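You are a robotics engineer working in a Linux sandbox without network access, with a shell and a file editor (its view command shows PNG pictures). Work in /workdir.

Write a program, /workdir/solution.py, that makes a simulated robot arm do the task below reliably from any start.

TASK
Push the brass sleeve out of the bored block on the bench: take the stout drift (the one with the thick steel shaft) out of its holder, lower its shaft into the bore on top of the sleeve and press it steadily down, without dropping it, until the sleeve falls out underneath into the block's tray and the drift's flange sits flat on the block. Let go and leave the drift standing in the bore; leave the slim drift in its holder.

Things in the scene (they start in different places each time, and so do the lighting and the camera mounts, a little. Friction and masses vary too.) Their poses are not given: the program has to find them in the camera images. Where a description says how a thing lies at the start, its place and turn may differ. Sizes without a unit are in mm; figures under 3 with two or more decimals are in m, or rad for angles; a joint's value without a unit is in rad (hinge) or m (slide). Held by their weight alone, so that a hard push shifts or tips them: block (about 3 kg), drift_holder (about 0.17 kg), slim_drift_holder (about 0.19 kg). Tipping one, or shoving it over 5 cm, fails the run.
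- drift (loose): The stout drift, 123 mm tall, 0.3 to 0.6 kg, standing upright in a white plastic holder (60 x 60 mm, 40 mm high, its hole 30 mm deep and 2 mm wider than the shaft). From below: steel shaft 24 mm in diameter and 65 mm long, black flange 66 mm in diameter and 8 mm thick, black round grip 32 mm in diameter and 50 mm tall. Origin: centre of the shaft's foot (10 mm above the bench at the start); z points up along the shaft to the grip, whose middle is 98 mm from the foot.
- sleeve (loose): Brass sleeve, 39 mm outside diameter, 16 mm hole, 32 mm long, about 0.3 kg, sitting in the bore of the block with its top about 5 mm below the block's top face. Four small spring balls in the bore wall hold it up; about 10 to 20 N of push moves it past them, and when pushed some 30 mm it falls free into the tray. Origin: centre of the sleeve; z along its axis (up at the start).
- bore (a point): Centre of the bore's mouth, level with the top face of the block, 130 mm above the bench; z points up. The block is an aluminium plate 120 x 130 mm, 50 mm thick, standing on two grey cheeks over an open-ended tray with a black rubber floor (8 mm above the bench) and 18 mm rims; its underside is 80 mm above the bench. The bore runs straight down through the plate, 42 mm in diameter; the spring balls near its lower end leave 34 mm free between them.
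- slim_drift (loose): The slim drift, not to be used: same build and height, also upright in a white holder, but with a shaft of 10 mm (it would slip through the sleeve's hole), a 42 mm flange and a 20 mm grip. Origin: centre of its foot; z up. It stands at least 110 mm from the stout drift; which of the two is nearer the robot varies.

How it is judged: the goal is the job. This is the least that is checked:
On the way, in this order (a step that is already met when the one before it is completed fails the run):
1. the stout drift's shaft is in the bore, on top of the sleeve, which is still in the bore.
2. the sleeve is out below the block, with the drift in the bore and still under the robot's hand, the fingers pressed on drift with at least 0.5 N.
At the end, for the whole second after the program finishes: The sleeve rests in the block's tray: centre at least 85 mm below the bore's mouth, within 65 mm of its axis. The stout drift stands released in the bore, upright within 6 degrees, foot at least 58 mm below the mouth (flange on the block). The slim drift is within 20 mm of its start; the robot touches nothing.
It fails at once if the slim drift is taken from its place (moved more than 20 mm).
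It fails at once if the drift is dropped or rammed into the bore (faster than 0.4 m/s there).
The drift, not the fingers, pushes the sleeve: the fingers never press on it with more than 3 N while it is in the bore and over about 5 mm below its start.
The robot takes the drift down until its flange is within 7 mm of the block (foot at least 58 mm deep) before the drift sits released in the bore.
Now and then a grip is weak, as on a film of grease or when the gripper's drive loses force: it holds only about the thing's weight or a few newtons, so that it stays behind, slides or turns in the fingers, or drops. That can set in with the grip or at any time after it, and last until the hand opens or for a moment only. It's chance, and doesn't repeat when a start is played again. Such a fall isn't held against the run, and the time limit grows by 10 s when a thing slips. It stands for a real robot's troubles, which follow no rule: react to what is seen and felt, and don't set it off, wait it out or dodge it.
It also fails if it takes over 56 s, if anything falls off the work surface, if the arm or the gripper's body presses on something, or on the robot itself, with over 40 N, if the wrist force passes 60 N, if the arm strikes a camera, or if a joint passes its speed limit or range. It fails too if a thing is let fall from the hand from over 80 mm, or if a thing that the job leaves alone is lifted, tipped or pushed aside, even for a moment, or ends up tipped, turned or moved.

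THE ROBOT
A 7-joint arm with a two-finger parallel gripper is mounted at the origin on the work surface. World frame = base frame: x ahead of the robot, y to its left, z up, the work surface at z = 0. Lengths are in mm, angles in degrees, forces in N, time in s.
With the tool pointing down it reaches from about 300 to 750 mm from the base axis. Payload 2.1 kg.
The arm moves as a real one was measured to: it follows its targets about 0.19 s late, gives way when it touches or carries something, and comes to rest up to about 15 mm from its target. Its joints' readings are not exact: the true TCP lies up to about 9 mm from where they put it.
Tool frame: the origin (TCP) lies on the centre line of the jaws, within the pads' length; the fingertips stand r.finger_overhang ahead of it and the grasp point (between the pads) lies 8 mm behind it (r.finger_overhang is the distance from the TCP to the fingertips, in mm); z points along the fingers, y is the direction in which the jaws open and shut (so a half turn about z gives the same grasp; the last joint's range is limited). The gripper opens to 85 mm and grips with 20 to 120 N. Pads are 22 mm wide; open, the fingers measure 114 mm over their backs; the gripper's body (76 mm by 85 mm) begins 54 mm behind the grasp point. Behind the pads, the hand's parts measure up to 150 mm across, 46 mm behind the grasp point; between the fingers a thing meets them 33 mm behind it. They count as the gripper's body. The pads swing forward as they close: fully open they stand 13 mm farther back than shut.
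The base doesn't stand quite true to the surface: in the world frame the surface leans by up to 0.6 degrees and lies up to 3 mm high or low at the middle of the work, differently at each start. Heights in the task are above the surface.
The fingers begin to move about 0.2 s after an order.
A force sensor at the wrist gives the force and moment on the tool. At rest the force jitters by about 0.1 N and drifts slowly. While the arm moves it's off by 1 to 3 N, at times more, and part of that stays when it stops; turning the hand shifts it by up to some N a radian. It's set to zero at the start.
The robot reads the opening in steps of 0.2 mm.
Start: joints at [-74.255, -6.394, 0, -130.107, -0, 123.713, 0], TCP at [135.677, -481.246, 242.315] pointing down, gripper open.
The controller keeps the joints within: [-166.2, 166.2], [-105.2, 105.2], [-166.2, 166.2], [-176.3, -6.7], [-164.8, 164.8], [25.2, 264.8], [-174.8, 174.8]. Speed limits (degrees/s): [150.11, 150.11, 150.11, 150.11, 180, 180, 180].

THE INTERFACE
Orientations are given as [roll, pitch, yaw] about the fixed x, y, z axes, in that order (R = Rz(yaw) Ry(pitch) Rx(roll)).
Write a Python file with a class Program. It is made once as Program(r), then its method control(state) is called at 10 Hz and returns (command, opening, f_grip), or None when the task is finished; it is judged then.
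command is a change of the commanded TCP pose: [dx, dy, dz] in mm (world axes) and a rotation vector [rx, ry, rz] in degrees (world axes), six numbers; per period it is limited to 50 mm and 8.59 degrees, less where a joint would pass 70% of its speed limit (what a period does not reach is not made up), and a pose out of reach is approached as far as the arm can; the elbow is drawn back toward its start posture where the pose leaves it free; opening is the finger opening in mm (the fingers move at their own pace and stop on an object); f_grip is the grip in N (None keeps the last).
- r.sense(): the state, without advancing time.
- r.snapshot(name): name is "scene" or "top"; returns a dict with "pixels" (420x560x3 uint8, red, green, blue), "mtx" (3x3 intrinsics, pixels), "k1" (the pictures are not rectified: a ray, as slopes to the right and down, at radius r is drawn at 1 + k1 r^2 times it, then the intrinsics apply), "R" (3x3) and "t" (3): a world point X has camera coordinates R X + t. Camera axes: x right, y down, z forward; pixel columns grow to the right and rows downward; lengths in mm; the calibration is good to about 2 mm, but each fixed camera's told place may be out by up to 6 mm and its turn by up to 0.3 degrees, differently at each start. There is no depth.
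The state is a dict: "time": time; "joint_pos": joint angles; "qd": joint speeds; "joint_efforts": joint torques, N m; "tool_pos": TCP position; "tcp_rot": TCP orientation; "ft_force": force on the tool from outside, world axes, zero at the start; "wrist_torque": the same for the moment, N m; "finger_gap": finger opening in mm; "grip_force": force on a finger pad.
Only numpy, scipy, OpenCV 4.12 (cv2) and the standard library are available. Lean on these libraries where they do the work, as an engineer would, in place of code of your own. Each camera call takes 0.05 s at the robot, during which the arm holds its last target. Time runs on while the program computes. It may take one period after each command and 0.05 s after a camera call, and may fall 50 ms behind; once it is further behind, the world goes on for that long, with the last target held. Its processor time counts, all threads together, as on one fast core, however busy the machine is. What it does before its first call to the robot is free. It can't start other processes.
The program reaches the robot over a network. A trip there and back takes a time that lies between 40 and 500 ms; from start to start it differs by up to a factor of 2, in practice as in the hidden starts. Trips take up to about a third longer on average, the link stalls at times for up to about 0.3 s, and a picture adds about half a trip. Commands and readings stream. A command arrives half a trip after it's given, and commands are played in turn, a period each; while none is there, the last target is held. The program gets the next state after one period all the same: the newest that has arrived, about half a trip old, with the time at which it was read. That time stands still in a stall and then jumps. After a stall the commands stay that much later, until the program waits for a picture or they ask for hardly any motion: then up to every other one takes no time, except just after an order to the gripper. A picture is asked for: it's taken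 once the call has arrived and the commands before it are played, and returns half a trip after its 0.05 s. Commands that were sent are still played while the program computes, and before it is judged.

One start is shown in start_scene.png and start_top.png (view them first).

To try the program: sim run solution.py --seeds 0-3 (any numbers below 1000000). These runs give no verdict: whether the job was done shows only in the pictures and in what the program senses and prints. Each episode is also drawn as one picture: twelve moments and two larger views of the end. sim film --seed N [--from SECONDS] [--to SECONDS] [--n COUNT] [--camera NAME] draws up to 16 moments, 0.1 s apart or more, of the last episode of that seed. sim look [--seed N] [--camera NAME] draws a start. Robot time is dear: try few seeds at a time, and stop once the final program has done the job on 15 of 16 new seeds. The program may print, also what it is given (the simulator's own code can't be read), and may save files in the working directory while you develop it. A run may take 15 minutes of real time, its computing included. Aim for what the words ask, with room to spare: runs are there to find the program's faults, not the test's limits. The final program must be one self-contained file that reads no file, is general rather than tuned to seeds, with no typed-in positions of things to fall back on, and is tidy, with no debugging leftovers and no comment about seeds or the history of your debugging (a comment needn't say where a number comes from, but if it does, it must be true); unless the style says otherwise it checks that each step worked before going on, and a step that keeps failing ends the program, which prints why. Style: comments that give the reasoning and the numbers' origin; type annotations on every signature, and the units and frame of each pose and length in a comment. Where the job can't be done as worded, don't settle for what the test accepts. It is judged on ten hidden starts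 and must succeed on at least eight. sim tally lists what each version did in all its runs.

View /workdir/start_scene.png

View /workdir/start_top.png

```bash
cd /workdir; ls -la; sim --help; sim run --help; sim film --help; sim look --help; nproc; python3 -c "import cv2,scipy;print(cv2.__version__,scipy.__version__)"
```

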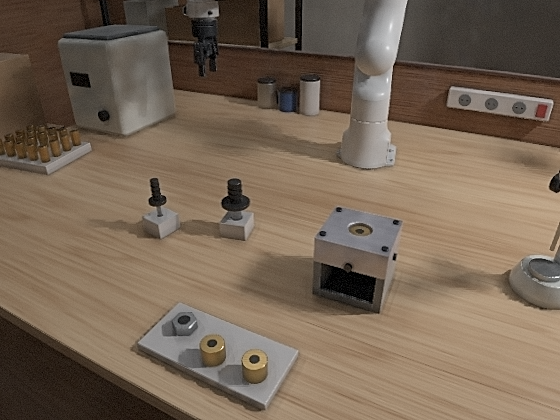

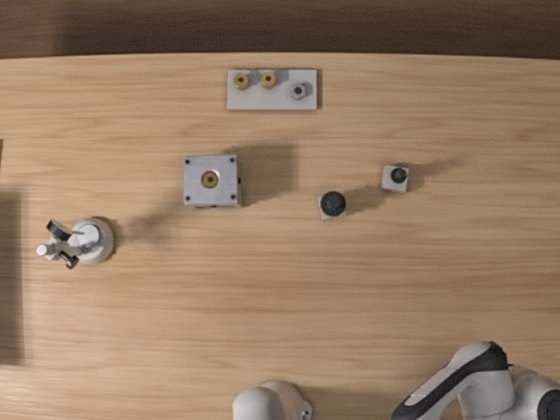

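```text
total 628
drwxr-xr-x  3 agent agent   4096 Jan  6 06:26 .
drwxr-xr-x 23 root  root    4096 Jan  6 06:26 ..
drwxr-xr-x  2 agent agent   4096 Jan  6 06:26 pics
-rw-r--r--  1 agent agent 341493 Jan  1  1970 start_scene.png
-rw-r--r--  1 agent agent 285615 Jan  1  1970 start_top.png
usage: sim [-h] {run,look,film,tally} ...

positional arguments:
  {run,look,film,tally}

options:
  -h, --help            show this help message and exit
usage: sim run [-h] [--seeds SEEDS] [--film] program

positional arguments:
  program

options:
  -h, --help     show this help message and exit
  --seeds SEEDS
  --film
usage: sim film [-h] [--seed SEED] [--from START] [--to STOP] [--n N]
                [--camera CAMERA]

options:
  -h, --help       show this help message and exit
  --seed SEED
  --from START
  --to STOP
  --n N
  --camera CAMERA
usage: sim look [-h] [--seed SEED] [--camera CAMERA]

options:
  -h, --help       show this help message and exit
  --seed SEED
  --camera CAMERA
4
4.12.0 1.16.1
```

```bash
cd /workdir; for s in 0 1 2; do sim look --seed $s; done; sim look --seed 1 --camera top; ls -la pics
cat > grab.py <<'E'
import pickle, time, os, numpy as np
class Program:
    def __init__(s, r):
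        s.r=r
        d={n:r.snapshot(n) for n in ("scene","top")}
        d['state']=r.sense()
        print(r.finger_overhang, d['state'], [a for a in dir(r) if a[0]!='_'])
        for n in ("scene","top"): print({k:v for k,v in d[n].items() if k!='pixels'})
        os.makedirs('data',exist_ok=True)
        pickle.dump(d,open('data/g%d.pkl'%len(os.listdir('data')),'wb'))
    def control(s,st): return None
E
sim run grab.py --seeds 0-0; ls data; sim tally
```

```text
picture: /workdir/pics/look_1.png
picture: /workdir/pics/look_2.png
picture: /workdir/pics/look_3.png
picture: /workdir/pics/look_4.png
total 1272
drwxr-xr-x 2 agent agent   4096 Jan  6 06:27 .
drwxr-xr-x 3 agent agent   4096 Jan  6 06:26 ..
-rw-r--r-- 1 agent agent 334888 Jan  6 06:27 look_1.png
-rw-r--r-- 1 agent agent 333230 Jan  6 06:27 look_2.png
-rw-r--r-- 1 agent agent 339276 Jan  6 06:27 look_3.png
-rw-r--r-- 1 agent agent 280709 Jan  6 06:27 look_4.png
seed 0: ran (1.72 s)
  peaks (forces smoothed over 0.04 s; joint_speed as a share of its limit): {'wrist_N': 0.05, 'joint_speed': 0.0}
  printed:
    11.0 {'time': 0.3667, 'joint_pos': array([-7.42556063e+01, -6.28221058e+00,  1.43688456e-04, -1.30131018e+02,
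            3.17437109e-04,  1.23722605e+02, -1.89482410e-05]), 'qd': array([-0.03897269, -0.14866664, -0.14364689, -0.0745795 , -0.15689611,
            0.07218197, -0.03760817]), 'joint_efforts': array([ -0.03490546, -26.81844539,  -0.20419642,  23.18496584,
             0.59832377,   2.48482662,   0.04962668]), 'tool_pos': array([ 135.59416166, -480.95269048,  241.16468756]), 'tcp_rot': array([-1.79999752e+02,  1.26202892e-01, -7.42556208e+01]), 'ft_force': array([-0.02732515, -0.03245294, -0.07658714]), 'wrist_torque': array([-0.0008541 , -0.00077155, -0.00238786]), 'grip_force': 0.0, 'finger_gap': 85.491} ['PlanningError', 'finger_overhang', 'sense', 'snapshot']
    {'mtx': array([[420.1487383 ,   0.        , 277.96720211],
           [  0.        , 420.1487383 , 201.41596986],
           [  0.        ,   0.        ,   1.        ]]), 'k1': -0.08023222736116034, 'R': array([[-0.47727882,  0.87865152,  0.01328282],
           [ 0.44715163,  0.2558472 , -0.85708671],
           [-0.75647891, -0.4031299 , -0.51500091]]), 't': array([ 261.86088961, -128.37303798, 1337.77404357])}
    {'mtx': array([[573.45446131,   0.        , 285.71352784],
           [  0.        , 573.45446131, 202.12779121],
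           [  0.        ,   0.        ,   1.        ]]), 'k1': -0.17410145385982573, 'R': array([[-0.00734874, -0.99996443, -0.00413938],
           [-0.99603136,  0.00768689, -0.08867043],
           [ 0.08869909,  0.00347133, -0.99605242]]), 't': array([ -39.8963718 ,  518.64310851, 1442.17329043])}
1 run
g0.pkl
version 1, grab.py: 1 runs, on seeds 0; peak wrist force 0 N, highest fall 0 mm, largest shift of a thing to be left alone 0 mm
The program as it stands hasn't run.
```

```bash
cd /workdir; sim run grab.py --seeds 1-11 >/dev/null; ls data; python3 -c "
import pickle,cv2,numpy as np
D=[pickle.load(open('data/g%d.pkl'%i,'rb')) for i in range(12)]
for n in ('scene','top'):
    im=[d[n]['pixels'][...,::-1] for d in D]
    cv2.imwrite('m_%s.png'%n,np.vstack([np.hstack(im[i*3:i*3+3]) for i in range(4)]))
    for d in D: print(n,(-d[n]['R'].T@d[n]['t']).round(),d[n]['mtx'][0,0].round(),round(d[n]['k1'],3), d['state']['time'])
"
```

View /workdir/m_scene.png

View /workdir/m_top.png

```text
g0.pkl
g1.pkl
g10.pkl
g11.pkl
g2.pkl
g3.pkl
g4.pkl
g5.pkl
g6.pkl
g7.pkl
g8.pkl
g9.pkl
scene [1194.  342.  575.] 420.0 -0.08 0.3667
scene [1201.  324.  526.] 420.0 -0.08 0.2833
scene [1213.  348.  560.] 420.0 -0.08 0.4583
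scene [1207.  334.  564.] 420.0 -0.08 0.4083
scene [1214.  362.  556.] 420.0 -0.08 0.4
scene [1201.  328.  559.] 420.0 -0.08 0.5083
scene [1200.  338.  561.] 420.0 -0.08 0.3917
scene [1186.  324.  539.] 420.0 -0.08 0.375
scene [1229.  345.  528.] 420.0 -0.08 0.3833
scene [1205.  354.  537.] 420.0 -0.08 0.3333
scene [1201.  348.  553.] 420.0 -0.08 0.3
scene [1187.  363.  555.] 420.0 -0.08 0.3333
top [ 388.  -49. 1482.] 573.0 -0.174 0.3667
top [ 383.  -29. 1502.] 573.0 -0.174 0.2833
top [ 379.  -24. 1505.] 573.0 -0.174 0.4583
top [ 380.  -34. 1503.] 573.0 -0.174 0.4083
top [ 381.  -41. 1508.] 573.0 -0.174 0.4
top [ 381.  -31. 1491.] 573.0 -0.174 0.5083
top [ 418.  -47. 1497.] 573.0 -0.174 0.3917
top [ 360.  -52. 1485.] 573.0 -0.174 0.375
top [ 408.  -20. 1497.] 573.0 -0.174 0.3833
top [ 391.  -25. 1505.] 573.0 -0.174 0.3333
top [ 418.  -46. 1513.] 573.0 -0.174 0.3
top [ 372.  -33. 1508.] 573.0 -0.174 0.3333
```

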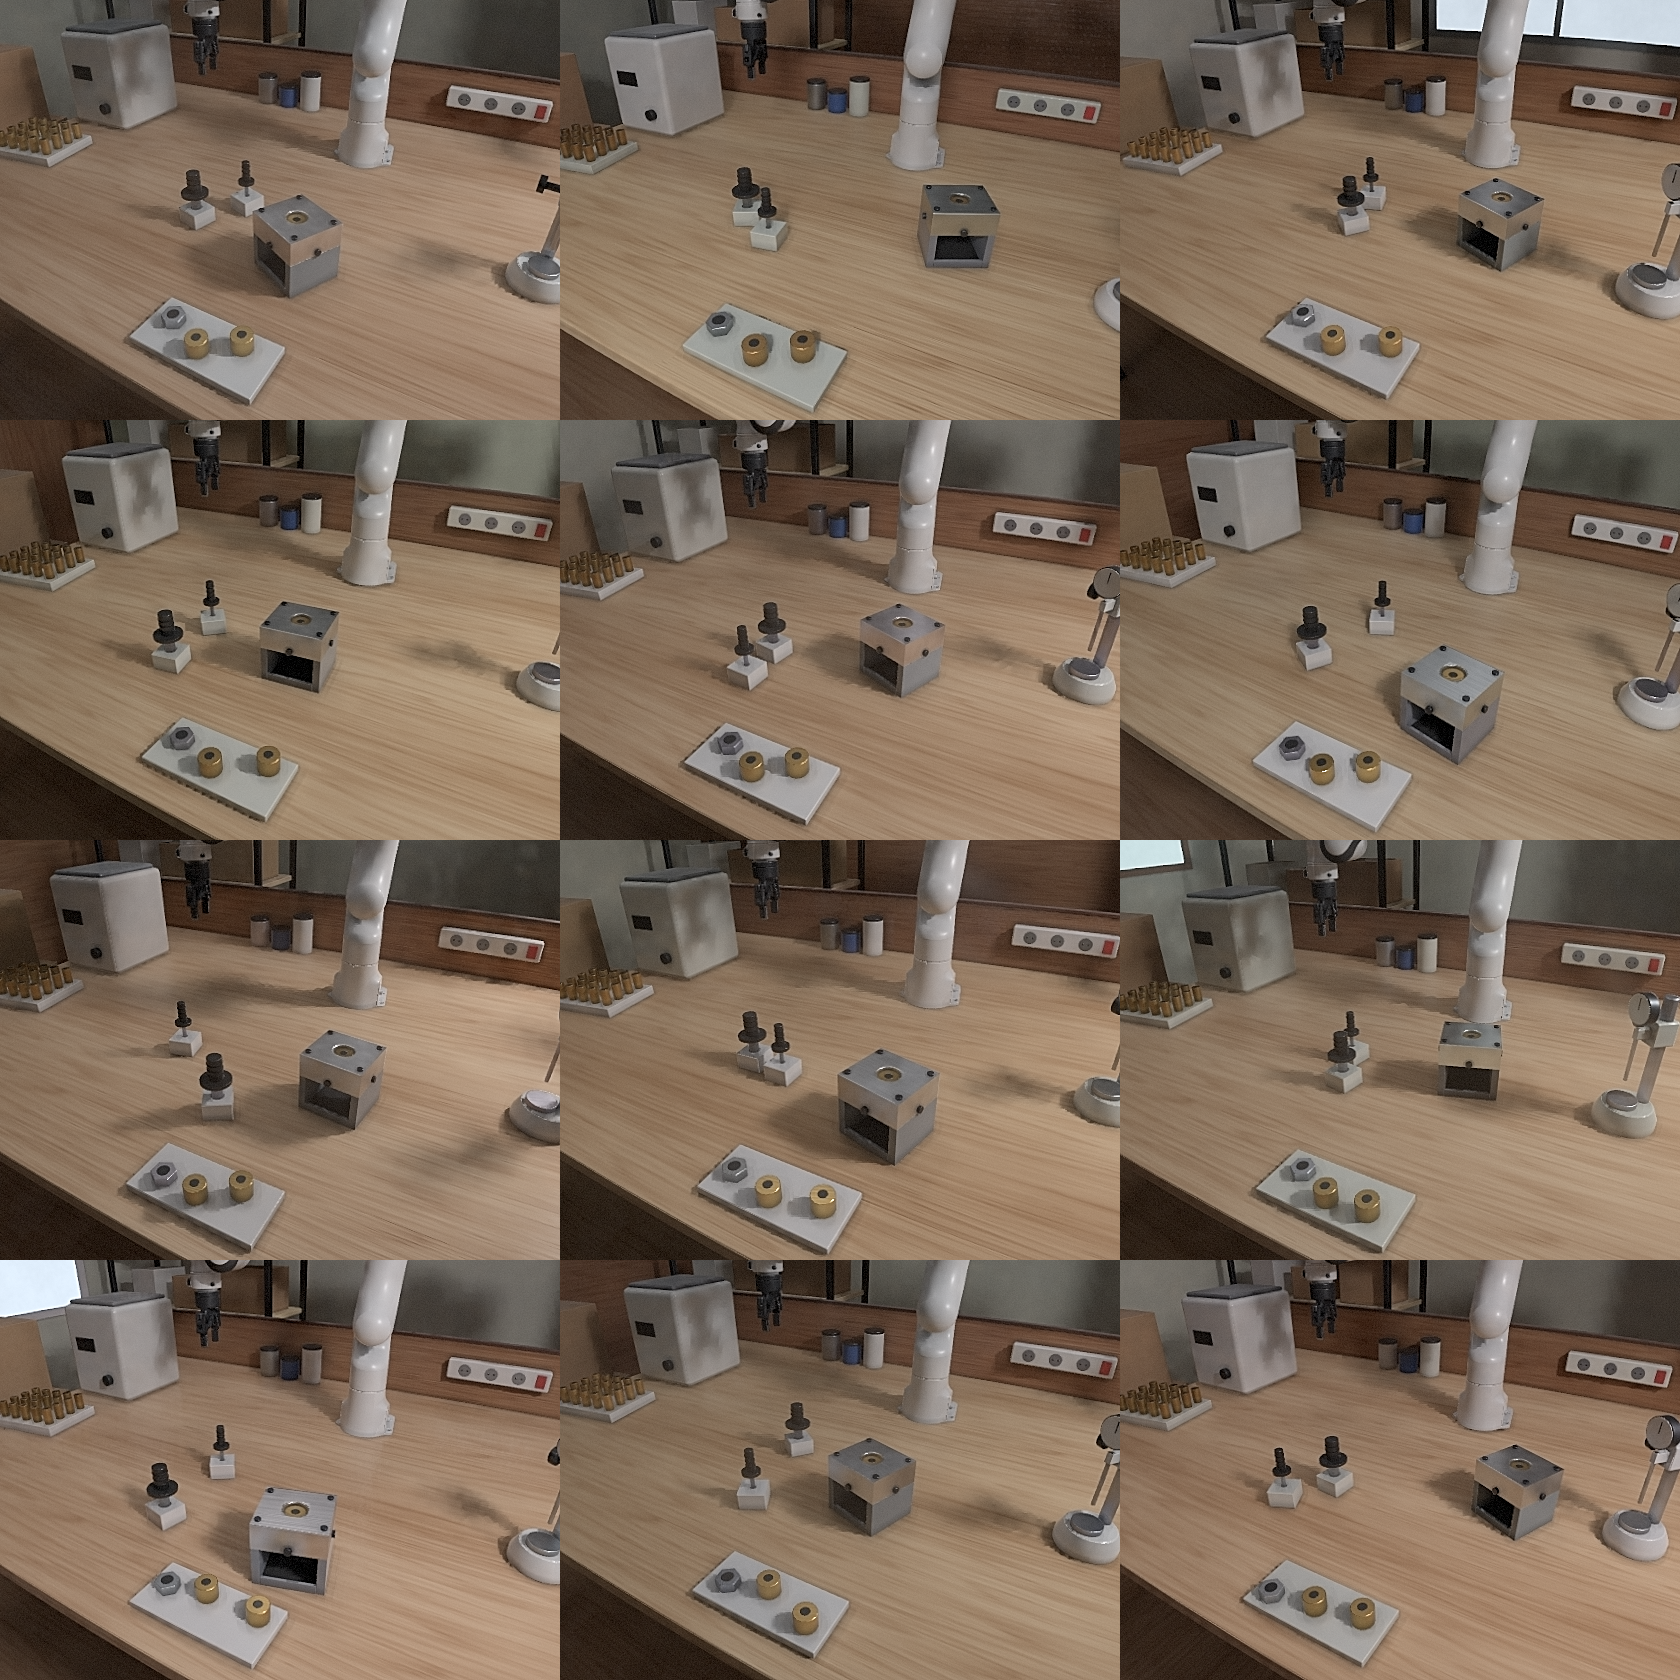

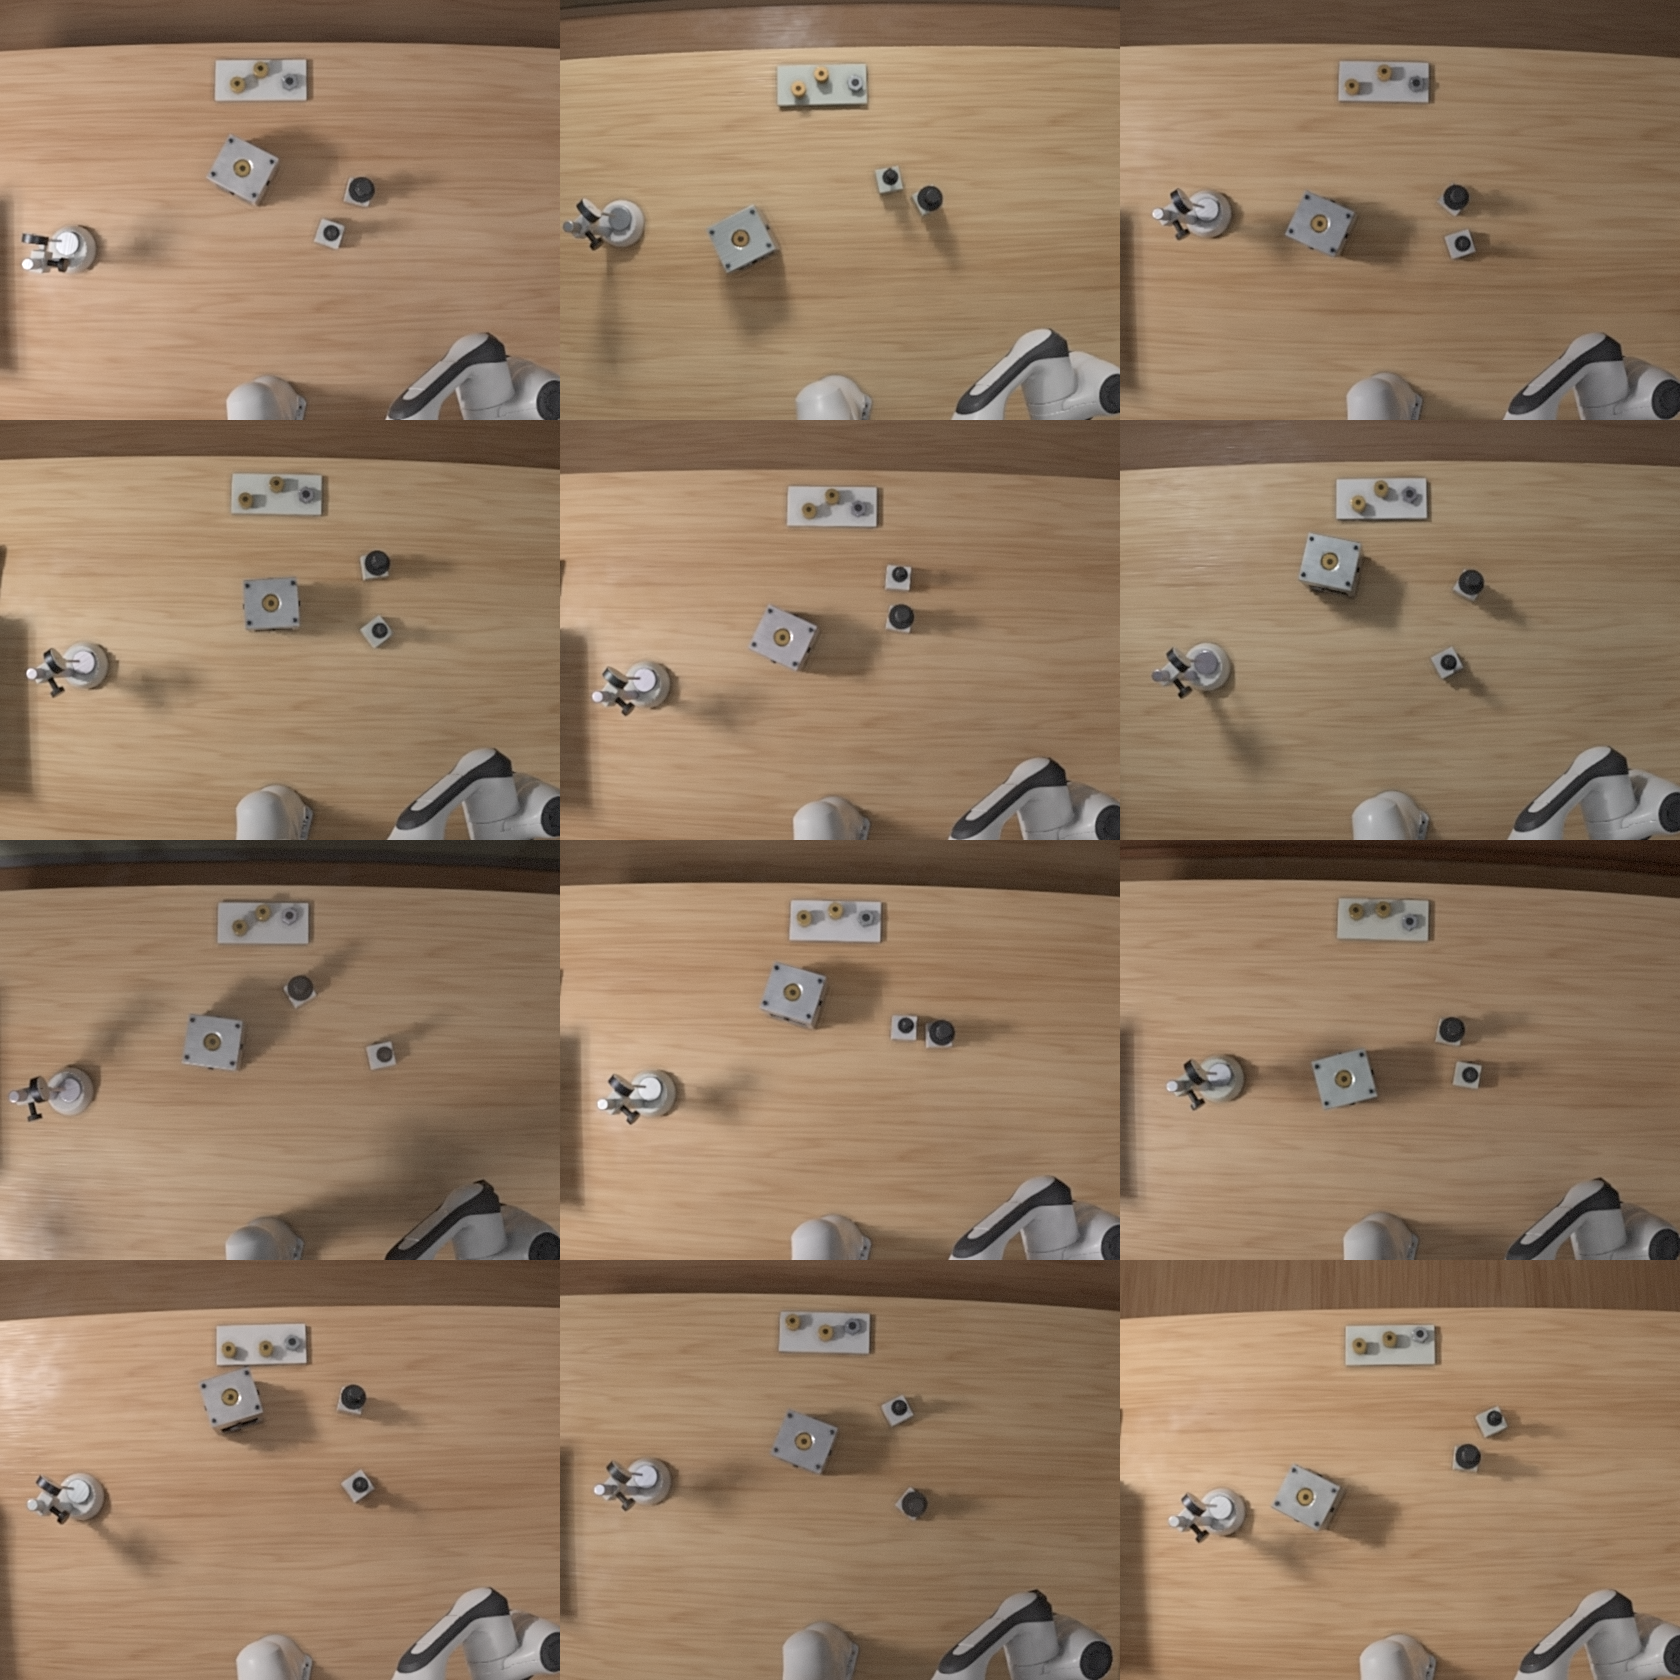

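```bash
cd /workdir; python3 -c "
import pickle,cv2,numpy as np
D=[pickle.load(open('data/g%d.pkl'%i,'rb')) for i in range(12)]
def c(i,n,x,y,w=220,h=150): return cv2.resize(D[i][n]['pixels'][y:y+h,x:x+w,::-1],None,fx=4,fy=4,interpolation=cv2.INTER_CUBIC)
cv2.imwrite('z.png',np.vstack([np.hstack([c(0,'scene',150,150),c(0,'top',190,120)]),np.hstack([c(8,'scene',190,140),c(6,'top',180,110)]),np.hstack([c(6,'scene',160,150),c(5,'top',160,110)])]))
"
```

View /workdir/z.png

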